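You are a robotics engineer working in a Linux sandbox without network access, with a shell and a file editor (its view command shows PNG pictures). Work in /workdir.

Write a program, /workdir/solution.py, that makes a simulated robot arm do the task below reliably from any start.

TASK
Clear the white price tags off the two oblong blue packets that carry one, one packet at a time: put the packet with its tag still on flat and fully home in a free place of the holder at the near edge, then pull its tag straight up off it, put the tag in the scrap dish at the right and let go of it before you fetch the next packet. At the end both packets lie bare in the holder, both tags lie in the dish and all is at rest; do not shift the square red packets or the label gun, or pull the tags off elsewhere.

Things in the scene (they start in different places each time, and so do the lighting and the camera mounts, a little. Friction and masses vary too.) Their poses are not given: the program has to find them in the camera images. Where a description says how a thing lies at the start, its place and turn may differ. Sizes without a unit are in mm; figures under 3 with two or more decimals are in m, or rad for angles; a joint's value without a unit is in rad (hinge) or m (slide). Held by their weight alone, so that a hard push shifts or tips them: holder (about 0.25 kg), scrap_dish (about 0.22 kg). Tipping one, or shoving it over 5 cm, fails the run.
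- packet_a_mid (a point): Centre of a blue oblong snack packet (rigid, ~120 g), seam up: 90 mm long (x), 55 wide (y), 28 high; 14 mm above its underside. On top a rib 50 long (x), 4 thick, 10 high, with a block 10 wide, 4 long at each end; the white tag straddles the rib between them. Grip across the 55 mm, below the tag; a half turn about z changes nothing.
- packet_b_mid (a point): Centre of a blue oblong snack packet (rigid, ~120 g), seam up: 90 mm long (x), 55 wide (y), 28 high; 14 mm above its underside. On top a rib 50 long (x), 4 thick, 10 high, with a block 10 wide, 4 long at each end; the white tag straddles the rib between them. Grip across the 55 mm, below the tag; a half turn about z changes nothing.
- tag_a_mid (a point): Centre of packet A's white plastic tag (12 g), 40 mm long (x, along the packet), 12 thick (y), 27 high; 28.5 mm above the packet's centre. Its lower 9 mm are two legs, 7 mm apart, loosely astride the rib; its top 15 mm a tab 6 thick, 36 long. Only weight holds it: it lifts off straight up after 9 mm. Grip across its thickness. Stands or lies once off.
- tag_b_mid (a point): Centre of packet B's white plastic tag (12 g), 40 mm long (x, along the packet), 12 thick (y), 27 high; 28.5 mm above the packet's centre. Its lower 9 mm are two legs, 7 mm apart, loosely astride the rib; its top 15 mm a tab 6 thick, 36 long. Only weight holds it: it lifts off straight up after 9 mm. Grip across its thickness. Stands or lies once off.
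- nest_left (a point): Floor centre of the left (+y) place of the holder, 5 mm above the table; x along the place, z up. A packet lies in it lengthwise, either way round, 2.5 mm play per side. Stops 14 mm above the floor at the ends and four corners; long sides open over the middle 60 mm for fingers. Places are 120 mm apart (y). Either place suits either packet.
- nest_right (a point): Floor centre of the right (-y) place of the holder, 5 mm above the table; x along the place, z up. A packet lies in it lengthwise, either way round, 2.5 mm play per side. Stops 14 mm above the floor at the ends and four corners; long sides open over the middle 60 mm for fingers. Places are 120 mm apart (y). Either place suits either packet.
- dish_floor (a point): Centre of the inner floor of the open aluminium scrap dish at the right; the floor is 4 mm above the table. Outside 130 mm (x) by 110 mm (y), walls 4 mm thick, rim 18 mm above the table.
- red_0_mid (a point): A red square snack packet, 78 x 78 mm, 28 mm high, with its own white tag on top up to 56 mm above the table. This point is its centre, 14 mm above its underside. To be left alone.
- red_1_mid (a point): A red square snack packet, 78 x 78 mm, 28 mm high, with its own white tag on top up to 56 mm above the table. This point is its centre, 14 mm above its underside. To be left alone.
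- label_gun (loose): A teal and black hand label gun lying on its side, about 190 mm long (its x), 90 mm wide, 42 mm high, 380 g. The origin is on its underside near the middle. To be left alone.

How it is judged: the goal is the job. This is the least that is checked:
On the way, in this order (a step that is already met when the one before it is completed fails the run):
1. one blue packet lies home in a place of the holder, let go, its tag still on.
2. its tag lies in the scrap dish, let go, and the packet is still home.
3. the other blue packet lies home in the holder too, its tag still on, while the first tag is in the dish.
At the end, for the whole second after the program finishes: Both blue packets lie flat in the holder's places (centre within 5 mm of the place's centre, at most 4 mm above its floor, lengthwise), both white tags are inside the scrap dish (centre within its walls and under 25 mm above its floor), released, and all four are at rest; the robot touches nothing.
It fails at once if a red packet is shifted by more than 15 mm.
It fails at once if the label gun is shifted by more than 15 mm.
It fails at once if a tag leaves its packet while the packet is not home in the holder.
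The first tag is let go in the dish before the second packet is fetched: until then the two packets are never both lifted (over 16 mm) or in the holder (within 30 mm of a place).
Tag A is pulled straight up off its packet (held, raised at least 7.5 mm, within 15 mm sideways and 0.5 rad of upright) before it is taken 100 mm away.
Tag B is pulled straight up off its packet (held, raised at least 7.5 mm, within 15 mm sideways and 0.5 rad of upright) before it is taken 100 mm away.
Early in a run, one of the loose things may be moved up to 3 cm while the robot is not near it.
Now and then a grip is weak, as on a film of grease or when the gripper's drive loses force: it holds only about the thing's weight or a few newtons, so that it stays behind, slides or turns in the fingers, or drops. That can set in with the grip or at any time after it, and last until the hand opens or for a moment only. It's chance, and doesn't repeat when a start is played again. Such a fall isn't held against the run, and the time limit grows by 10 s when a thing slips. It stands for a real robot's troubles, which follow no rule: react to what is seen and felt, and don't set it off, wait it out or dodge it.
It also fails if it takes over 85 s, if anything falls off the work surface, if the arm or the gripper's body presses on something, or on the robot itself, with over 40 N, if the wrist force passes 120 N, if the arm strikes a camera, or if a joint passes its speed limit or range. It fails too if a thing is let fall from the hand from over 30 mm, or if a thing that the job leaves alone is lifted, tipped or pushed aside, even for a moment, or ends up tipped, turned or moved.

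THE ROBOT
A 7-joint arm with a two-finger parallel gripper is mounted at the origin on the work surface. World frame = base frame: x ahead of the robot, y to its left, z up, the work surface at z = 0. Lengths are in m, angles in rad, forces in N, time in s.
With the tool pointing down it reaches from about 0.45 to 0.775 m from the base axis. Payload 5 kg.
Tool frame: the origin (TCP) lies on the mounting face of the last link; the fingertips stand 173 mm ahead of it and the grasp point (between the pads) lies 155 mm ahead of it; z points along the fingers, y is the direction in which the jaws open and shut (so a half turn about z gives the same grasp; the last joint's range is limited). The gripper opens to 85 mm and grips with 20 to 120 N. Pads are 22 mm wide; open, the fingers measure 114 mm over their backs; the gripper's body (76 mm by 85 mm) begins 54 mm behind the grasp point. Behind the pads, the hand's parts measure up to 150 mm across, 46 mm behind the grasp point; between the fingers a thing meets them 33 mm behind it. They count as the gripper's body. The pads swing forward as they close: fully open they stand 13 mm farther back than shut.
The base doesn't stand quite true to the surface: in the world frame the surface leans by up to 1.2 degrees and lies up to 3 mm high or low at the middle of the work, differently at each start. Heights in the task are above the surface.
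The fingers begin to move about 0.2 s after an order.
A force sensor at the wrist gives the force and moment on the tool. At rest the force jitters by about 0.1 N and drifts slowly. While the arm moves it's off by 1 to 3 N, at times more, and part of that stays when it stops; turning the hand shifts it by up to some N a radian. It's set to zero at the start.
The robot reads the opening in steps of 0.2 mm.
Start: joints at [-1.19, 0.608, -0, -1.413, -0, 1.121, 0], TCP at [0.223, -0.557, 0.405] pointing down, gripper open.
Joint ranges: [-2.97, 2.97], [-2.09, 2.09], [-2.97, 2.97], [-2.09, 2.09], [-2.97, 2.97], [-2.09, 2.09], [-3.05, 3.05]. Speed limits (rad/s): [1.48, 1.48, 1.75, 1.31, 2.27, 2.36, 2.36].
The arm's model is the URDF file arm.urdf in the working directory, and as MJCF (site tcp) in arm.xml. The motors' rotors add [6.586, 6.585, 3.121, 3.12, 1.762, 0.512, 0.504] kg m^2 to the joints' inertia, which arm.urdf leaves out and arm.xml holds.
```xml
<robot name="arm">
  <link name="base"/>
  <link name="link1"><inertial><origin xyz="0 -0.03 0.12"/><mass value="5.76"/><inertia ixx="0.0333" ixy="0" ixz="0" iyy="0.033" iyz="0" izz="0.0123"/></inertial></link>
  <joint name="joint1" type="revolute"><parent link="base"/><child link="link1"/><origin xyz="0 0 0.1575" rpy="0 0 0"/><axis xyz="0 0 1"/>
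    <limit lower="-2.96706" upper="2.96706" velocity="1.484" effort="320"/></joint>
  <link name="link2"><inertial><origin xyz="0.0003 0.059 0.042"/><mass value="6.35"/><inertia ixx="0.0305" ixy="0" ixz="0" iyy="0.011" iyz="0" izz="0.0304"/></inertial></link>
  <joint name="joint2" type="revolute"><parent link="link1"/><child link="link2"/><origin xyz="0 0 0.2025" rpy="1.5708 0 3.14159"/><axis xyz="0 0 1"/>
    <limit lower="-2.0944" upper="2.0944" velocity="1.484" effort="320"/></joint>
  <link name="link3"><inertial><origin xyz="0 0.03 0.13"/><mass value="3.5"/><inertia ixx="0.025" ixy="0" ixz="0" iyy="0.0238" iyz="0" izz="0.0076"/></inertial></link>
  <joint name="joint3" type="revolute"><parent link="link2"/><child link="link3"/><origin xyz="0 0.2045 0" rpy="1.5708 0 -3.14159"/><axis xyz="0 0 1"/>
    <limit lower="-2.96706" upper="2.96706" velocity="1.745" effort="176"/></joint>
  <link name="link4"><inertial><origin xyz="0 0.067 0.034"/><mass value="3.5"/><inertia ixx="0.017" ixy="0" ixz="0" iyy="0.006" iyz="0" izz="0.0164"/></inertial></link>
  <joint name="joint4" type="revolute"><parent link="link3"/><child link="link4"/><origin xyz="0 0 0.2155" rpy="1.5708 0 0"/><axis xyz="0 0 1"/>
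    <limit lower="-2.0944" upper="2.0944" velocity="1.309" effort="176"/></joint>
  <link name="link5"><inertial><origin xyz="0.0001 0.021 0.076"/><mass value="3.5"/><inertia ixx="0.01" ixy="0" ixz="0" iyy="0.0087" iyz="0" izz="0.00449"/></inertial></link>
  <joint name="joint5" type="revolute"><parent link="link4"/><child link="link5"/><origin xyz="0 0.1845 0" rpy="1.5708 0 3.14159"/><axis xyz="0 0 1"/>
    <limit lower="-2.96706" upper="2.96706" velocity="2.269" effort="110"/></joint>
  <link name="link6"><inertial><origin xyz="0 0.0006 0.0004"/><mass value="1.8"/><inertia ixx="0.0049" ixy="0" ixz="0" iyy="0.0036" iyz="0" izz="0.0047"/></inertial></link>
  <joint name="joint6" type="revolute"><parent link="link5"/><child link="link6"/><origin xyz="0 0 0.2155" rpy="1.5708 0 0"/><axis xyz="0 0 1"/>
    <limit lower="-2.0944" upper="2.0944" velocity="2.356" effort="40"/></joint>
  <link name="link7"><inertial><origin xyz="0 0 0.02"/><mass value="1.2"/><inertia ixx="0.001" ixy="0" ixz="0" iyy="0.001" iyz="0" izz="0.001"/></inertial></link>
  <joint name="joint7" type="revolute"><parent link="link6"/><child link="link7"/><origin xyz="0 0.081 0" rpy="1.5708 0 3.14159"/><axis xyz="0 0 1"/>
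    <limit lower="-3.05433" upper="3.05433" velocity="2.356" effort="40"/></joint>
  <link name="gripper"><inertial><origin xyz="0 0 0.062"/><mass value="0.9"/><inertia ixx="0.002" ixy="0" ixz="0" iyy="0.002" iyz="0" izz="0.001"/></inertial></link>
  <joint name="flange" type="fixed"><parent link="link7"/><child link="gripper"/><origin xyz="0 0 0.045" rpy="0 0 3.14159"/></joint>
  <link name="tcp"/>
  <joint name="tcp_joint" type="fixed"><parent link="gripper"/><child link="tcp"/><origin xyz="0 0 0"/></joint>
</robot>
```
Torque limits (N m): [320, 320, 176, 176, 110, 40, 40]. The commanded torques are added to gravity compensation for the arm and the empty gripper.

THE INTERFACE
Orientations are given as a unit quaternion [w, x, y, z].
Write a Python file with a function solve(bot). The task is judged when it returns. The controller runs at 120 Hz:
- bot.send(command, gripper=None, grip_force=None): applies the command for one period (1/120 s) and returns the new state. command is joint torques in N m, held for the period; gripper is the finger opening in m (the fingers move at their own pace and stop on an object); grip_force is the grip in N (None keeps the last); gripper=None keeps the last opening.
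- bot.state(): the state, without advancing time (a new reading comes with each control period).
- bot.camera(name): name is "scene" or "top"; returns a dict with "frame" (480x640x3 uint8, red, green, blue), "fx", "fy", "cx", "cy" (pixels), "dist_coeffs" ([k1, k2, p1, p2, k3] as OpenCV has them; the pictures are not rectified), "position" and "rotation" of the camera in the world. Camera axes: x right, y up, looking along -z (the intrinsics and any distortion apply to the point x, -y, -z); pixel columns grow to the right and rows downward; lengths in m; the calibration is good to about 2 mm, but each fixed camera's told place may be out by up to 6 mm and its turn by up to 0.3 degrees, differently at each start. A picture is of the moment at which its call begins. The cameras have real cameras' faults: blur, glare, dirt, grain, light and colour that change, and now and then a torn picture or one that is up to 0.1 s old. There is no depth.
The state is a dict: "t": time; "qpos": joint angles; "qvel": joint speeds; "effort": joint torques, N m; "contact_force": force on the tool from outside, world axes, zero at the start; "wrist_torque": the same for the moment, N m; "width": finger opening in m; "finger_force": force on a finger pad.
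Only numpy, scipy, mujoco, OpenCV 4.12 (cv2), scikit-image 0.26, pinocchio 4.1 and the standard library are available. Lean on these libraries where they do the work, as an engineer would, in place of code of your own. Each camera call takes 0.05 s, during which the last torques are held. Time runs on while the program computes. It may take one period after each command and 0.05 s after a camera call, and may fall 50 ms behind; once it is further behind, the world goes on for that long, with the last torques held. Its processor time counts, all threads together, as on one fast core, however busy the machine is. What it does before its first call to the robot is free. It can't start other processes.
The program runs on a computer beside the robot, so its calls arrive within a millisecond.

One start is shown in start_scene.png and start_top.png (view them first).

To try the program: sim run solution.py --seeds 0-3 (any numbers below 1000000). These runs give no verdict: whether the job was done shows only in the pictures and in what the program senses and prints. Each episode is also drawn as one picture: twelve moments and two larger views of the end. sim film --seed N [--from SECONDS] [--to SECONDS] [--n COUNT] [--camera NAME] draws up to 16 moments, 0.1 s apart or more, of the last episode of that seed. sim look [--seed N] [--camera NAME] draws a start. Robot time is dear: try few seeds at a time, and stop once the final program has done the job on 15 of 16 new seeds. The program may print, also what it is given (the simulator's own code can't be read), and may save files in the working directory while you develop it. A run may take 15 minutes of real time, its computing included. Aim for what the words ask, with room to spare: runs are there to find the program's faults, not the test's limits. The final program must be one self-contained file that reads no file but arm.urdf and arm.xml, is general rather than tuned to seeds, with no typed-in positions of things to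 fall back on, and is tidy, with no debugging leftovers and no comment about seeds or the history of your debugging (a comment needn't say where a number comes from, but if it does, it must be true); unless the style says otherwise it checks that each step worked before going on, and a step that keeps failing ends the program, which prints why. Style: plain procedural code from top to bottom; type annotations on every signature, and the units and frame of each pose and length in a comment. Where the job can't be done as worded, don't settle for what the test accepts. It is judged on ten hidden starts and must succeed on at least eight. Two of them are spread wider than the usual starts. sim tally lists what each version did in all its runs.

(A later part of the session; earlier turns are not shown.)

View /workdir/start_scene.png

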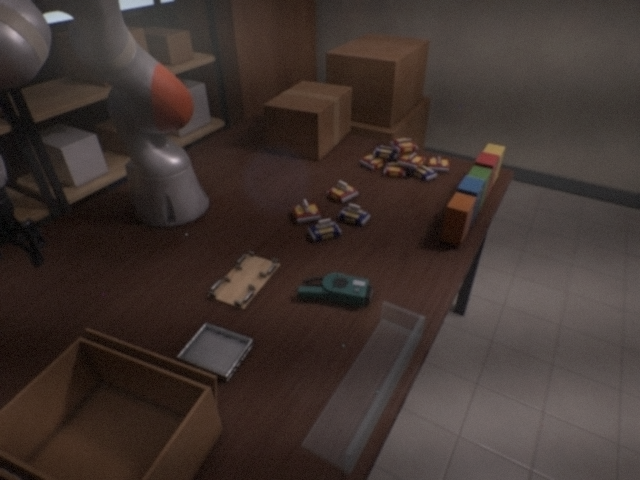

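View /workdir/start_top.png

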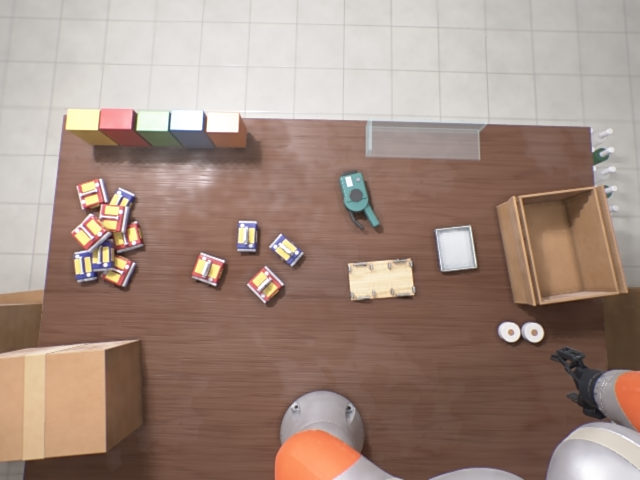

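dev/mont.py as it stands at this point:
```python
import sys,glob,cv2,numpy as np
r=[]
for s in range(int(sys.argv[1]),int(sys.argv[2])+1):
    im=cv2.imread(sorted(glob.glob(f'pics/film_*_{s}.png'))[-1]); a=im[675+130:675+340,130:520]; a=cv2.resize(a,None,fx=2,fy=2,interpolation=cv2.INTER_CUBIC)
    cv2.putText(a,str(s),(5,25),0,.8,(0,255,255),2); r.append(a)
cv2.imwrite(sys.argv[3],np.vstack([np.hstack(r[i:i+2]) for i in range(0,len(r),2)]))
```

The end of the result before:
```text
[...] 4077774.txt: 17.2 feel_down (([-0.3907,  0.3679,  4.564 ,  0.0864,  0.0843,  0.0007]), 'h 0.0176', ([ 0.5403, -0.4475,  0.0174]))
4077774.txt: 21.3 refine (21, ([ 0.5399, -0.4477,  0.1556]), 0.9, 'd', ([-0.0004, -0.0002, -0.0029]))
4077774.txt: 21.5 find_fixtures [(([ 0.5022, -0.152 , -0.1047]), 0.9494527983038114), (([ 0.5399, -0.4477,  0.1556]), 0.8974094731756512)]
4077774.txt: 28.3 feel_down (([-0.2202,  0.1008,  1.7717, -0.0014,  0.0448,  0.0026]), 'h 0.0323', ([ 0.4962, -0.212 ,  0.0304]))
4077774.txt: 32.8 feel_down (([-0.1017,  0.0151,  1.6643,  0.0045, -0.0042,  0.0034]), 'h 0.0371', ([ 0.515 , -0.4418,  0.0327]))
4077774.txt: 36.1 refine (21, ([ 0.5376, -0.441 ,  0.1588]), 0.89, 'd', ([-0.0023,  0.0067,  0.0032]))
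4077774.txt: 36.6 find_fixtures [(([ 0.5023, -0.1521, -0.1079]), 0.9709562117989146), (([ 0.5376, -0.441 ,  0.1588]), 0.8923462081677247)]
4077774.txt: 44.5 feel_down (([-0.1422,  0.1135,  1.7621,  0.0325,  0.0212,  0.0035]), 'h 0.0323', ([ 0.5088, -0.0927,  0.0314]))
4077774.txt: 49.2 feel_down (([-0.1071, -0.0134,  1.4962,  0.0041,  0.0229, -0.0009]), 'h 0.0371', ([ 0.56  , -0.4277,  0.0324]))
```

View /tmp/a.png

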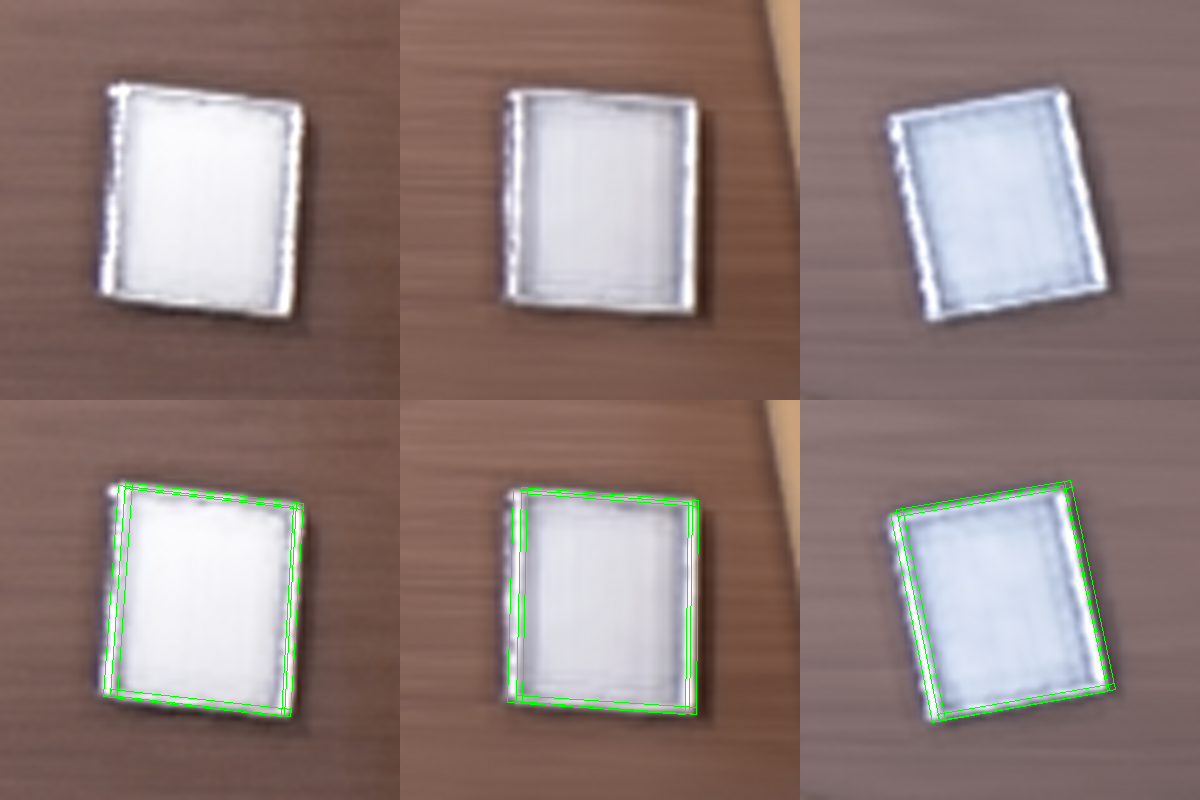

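```bash
cd /workdir && sim run solution.py --seeds 3000-3007 | grep -v -e drawn -e printed: | cut -c1-170; python3 dev/mont.py 3000 3007 /tmp/m1.png
```

View /tmp/m1.png

```text
seed 3000: ran (59.78 s, 5.74 s of it while the program computed)
  peaks (forces smoothed over 0.04 s; joint_speed as a share of its limit): {'wrist_N': 19.02, 'joint_speed': 0.77}
    Done: both packets are seen in the holder and both tags went into the dish.
seed 3001: ran (56.06 s, 3.02 s of it while the program computed)
  peaks (forces smoothed over 0.04 s; joint_speed as a share of its limit): {'wrist_N': 17.27, 'joint_speed': 0.83}
    Done: both packets are seen in the holder and both tags went into the dish.
seed 3002: ran (51.98 s, 2.48 s of it while the program computed)
  peaks (forces smoothed over 0.04 s; joint_speed as a share of its limit): {'wrist_N': 15.32, 'joint_speed': 0.79}
    Done: both packets are seen in the holder and both tags went into the dish.
seed 3003: ran (52.44 s, 2.72 s of it while the program computed)
  peaks (forces smoothed over 0.04 s; joint_speed as a share of its limit): {'wrist_N': 15.58, 'joint_speed': 0.79}
    Done: both packets are seen in the holder and both tags went into the dish.
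seed 3004: ran (51.2 s, 2.14 s of it while the program computed)
  peaks (forces smoothed over 0.04 s; joint_speed as a share of its limit): {'wrist_N': 14.55, 'joint_speed': 0.79}
    Done: both packets are seen in the holder and both tags went into the dish.
seed 3005: ran (56.63 s, 2.48 s of it while the program computed)
  peaks (forces smoothed over 0.04 s; joint_speed as a share of its limit): {'wrist_N': 15.7, 'joint_speed': 0.8}
    The tag slipped; gripping it again.
    The tag slipped; gripping it again.
    Done: both packets are seen in the holder and both tags went into the dish.
seed 3006: ran (55.1 s, 2.54 s of it while the program computed)
  peaks (forces smoothed over 0.04 s; joint_speed as a share of its limit): {'wrist_N': 16.6, 'joint_speed': 0.82}
    The tag slipped; gripping it again.
    Done: both packets are seen in the holder and both tags went into the dish.
seed 3007: ran (64.84 s, 6.74 s of it while the program computed)
  peaks (forces smoothed over 0.04 s; joint_speed as a share of its limit): {'wrist_N': 15.59, 'joint_speed': 0.8}
    The tag slipped; gripping it again.
    Done: both packets are seen in the holder and both tags went into the dish.
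8 run
```

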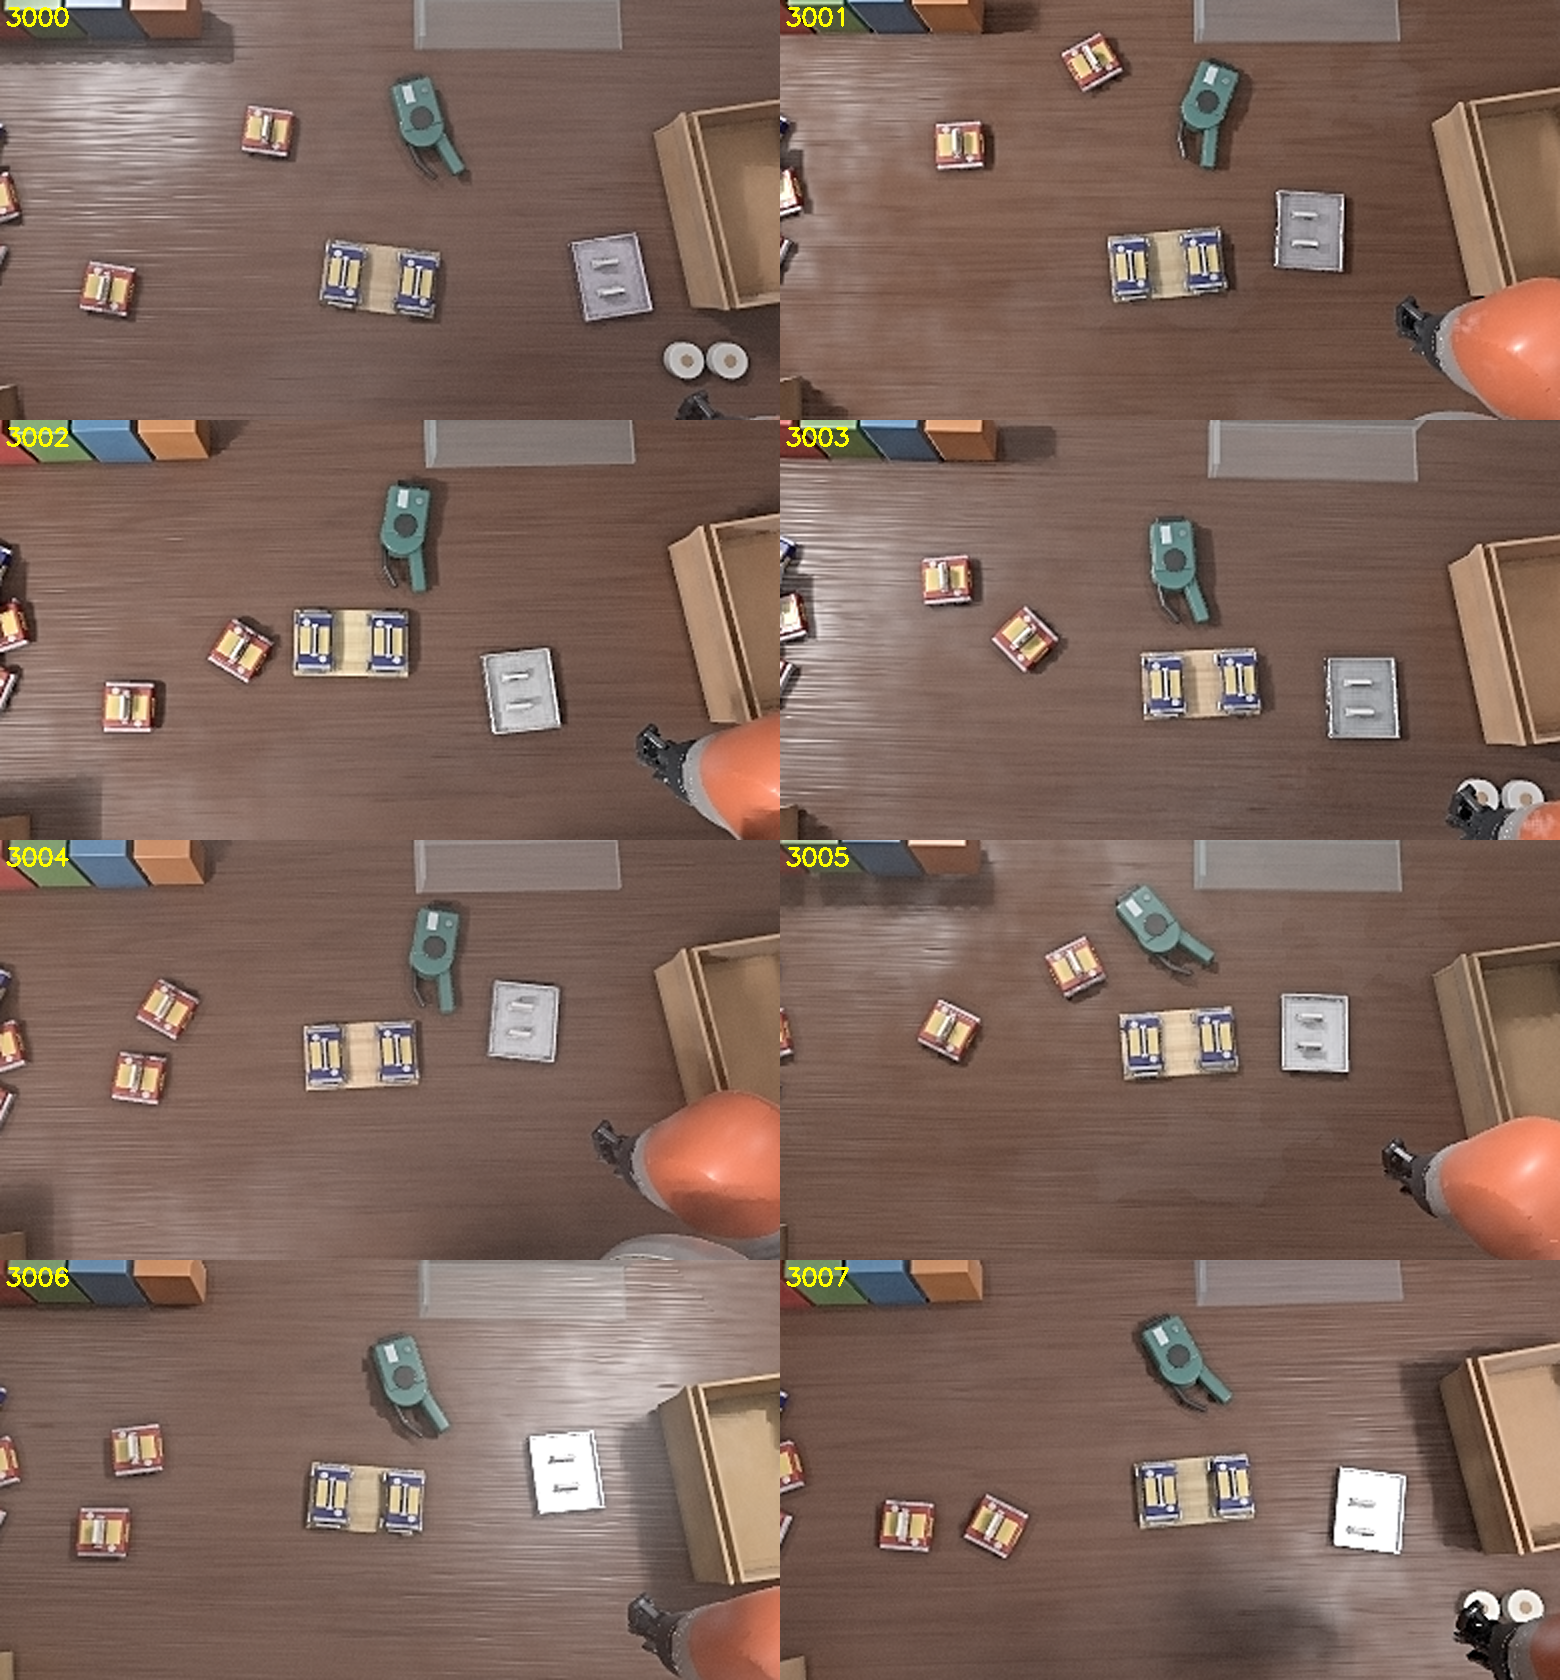

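```bash
cd /workdir && sim run solution.py --seeds 3008-3015 | grep -v -e drawn -e printed: | cut -c1-170; python3 dev/mont.py 3008 3015 /tmp/m2.png; sim tally | tail -3; grep -n -e 'open(' -e 'from_xml' -e pickle solution.py; wc -l solution.py
```

View /tmp/m2.png

```text
seed 3008: ran (53.48 s, 2.15 s of it while the program computed)
  peaks (forces smoothed over 0.04 s; joint_speed as a share of its limit): {'wrist_N': 11.43, 'joint_speed': 0.81}
    Done: both packets are seen in the holder and both tags went into the dish.
seed 3009: ran (56.91 s, 4.83 s of it while the program computed)
  peaks (forces smoothed over 0.04 s; joint_speed as a share of its limit): {'wrist_N': 13.5, 'joint_speed': 0.79}
    Done: both packets are seen in the holder and both tags went into the dish.
seed 3010: ran (64.23 s, 3.52 s of it while the program computed)
  peaks (forces smoothed over 0.04 s; joint_speed as a share of its limit): {'wrist_N': 15.68, 'joint_speed': 0.77}
    The tag slipped; gripping it again.
    The packet slipped or did not go home.
    Done: both packets are seen in the holder and both tags went into the dish.
seed 3011: ran (51.2 s, 2.61 s of it while the program computed)
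  peaks (forces smoothed over 0.04 s; joint_speed as a share of its limit): {'wrist_N': 14.69, 'joint_speed': 0.82}
    Done: both packets are seen in the holder and both tags went into the dish.
seed 3012: ran (53.11 s, 2.24 s of it while the program computed)
  peaks (forces smoothed over 0.04 s; joint_speed as a share of its limit): {'wrist_N': 15.67, 'joint_speed': 0.82}
    Done: both packets are seen in the holder and both tags went into the dish.
seed 3013: ran (53.78 s, 2.33 s of it while the program computed)
  peaks (forces smoothed over 0.04 s; joint_speed as a share of its limit): {'wrist_N': 17.23, 'joint_speed': 0.83}
    The tag slipped; gripping it again.
    Done: both packets are seen in the holder and both tags went into the dish.
seed 3014: ran (54.02 s, 2.77 s of it while the program computed)
  peaks (forces smoothed over 0.04 s; joint_speed as a share of its limit): {'wrist_N': 16.8, 'joint_speed': 0.84}
    Done: both packets are seen in the holder and both tags went into the dish.
seed 3015: ran (52.86 s, 2.71 s of it while the program computed)
  peaks (forces smoothed over 0.04 s; joint_speed as a share of its limit): {'wrist_N': 13.53, 'joint_speed': 0.76}
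    Done: both packets are seen in the holder and both tags went into the dish.
8 run
version 16, solution.py: 8 runs, on seeds 2008-2015; peak wrist force 43 N, highest fall 2 mm, largest shift of a thing to be left alone 0 mm
version 17, dev/traced.py: 3 runs, on seeds 115,2003,2011; peak wrist force 19 N, highest fall 2 mm, largest shift of a thing to be left alone 0 mm
version 18, solution.py as it stands: 16 runs, on seeds 3000-3015; peak wrist force 19 N, highest fall 2 mm, largest shift of a thing to be left alone 0 mm
446:    model = mujoco.MjModel.from_xml_path("arm.xml")
1120 solution.py
```

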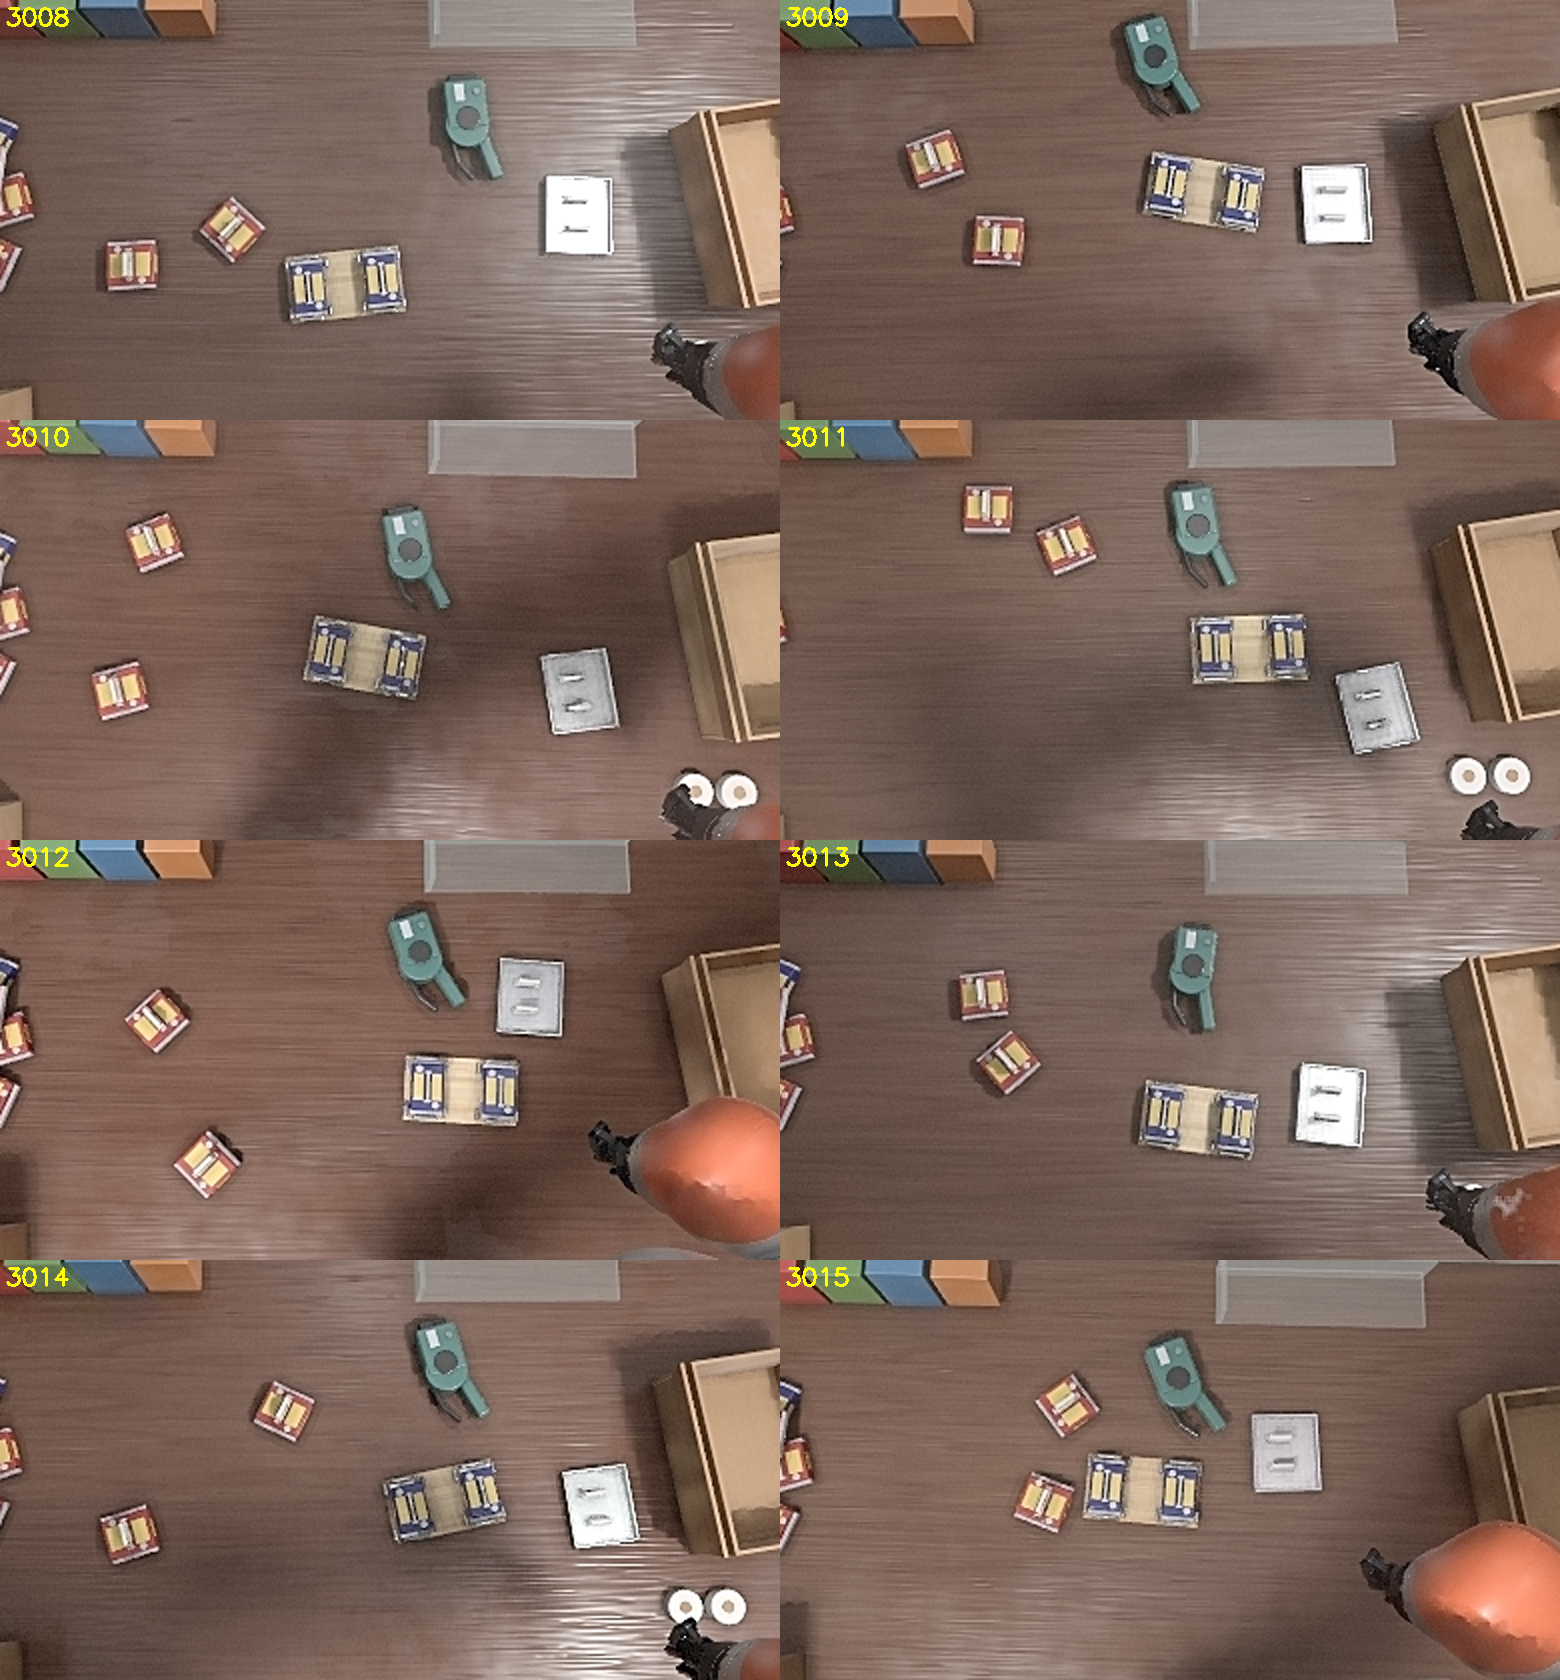

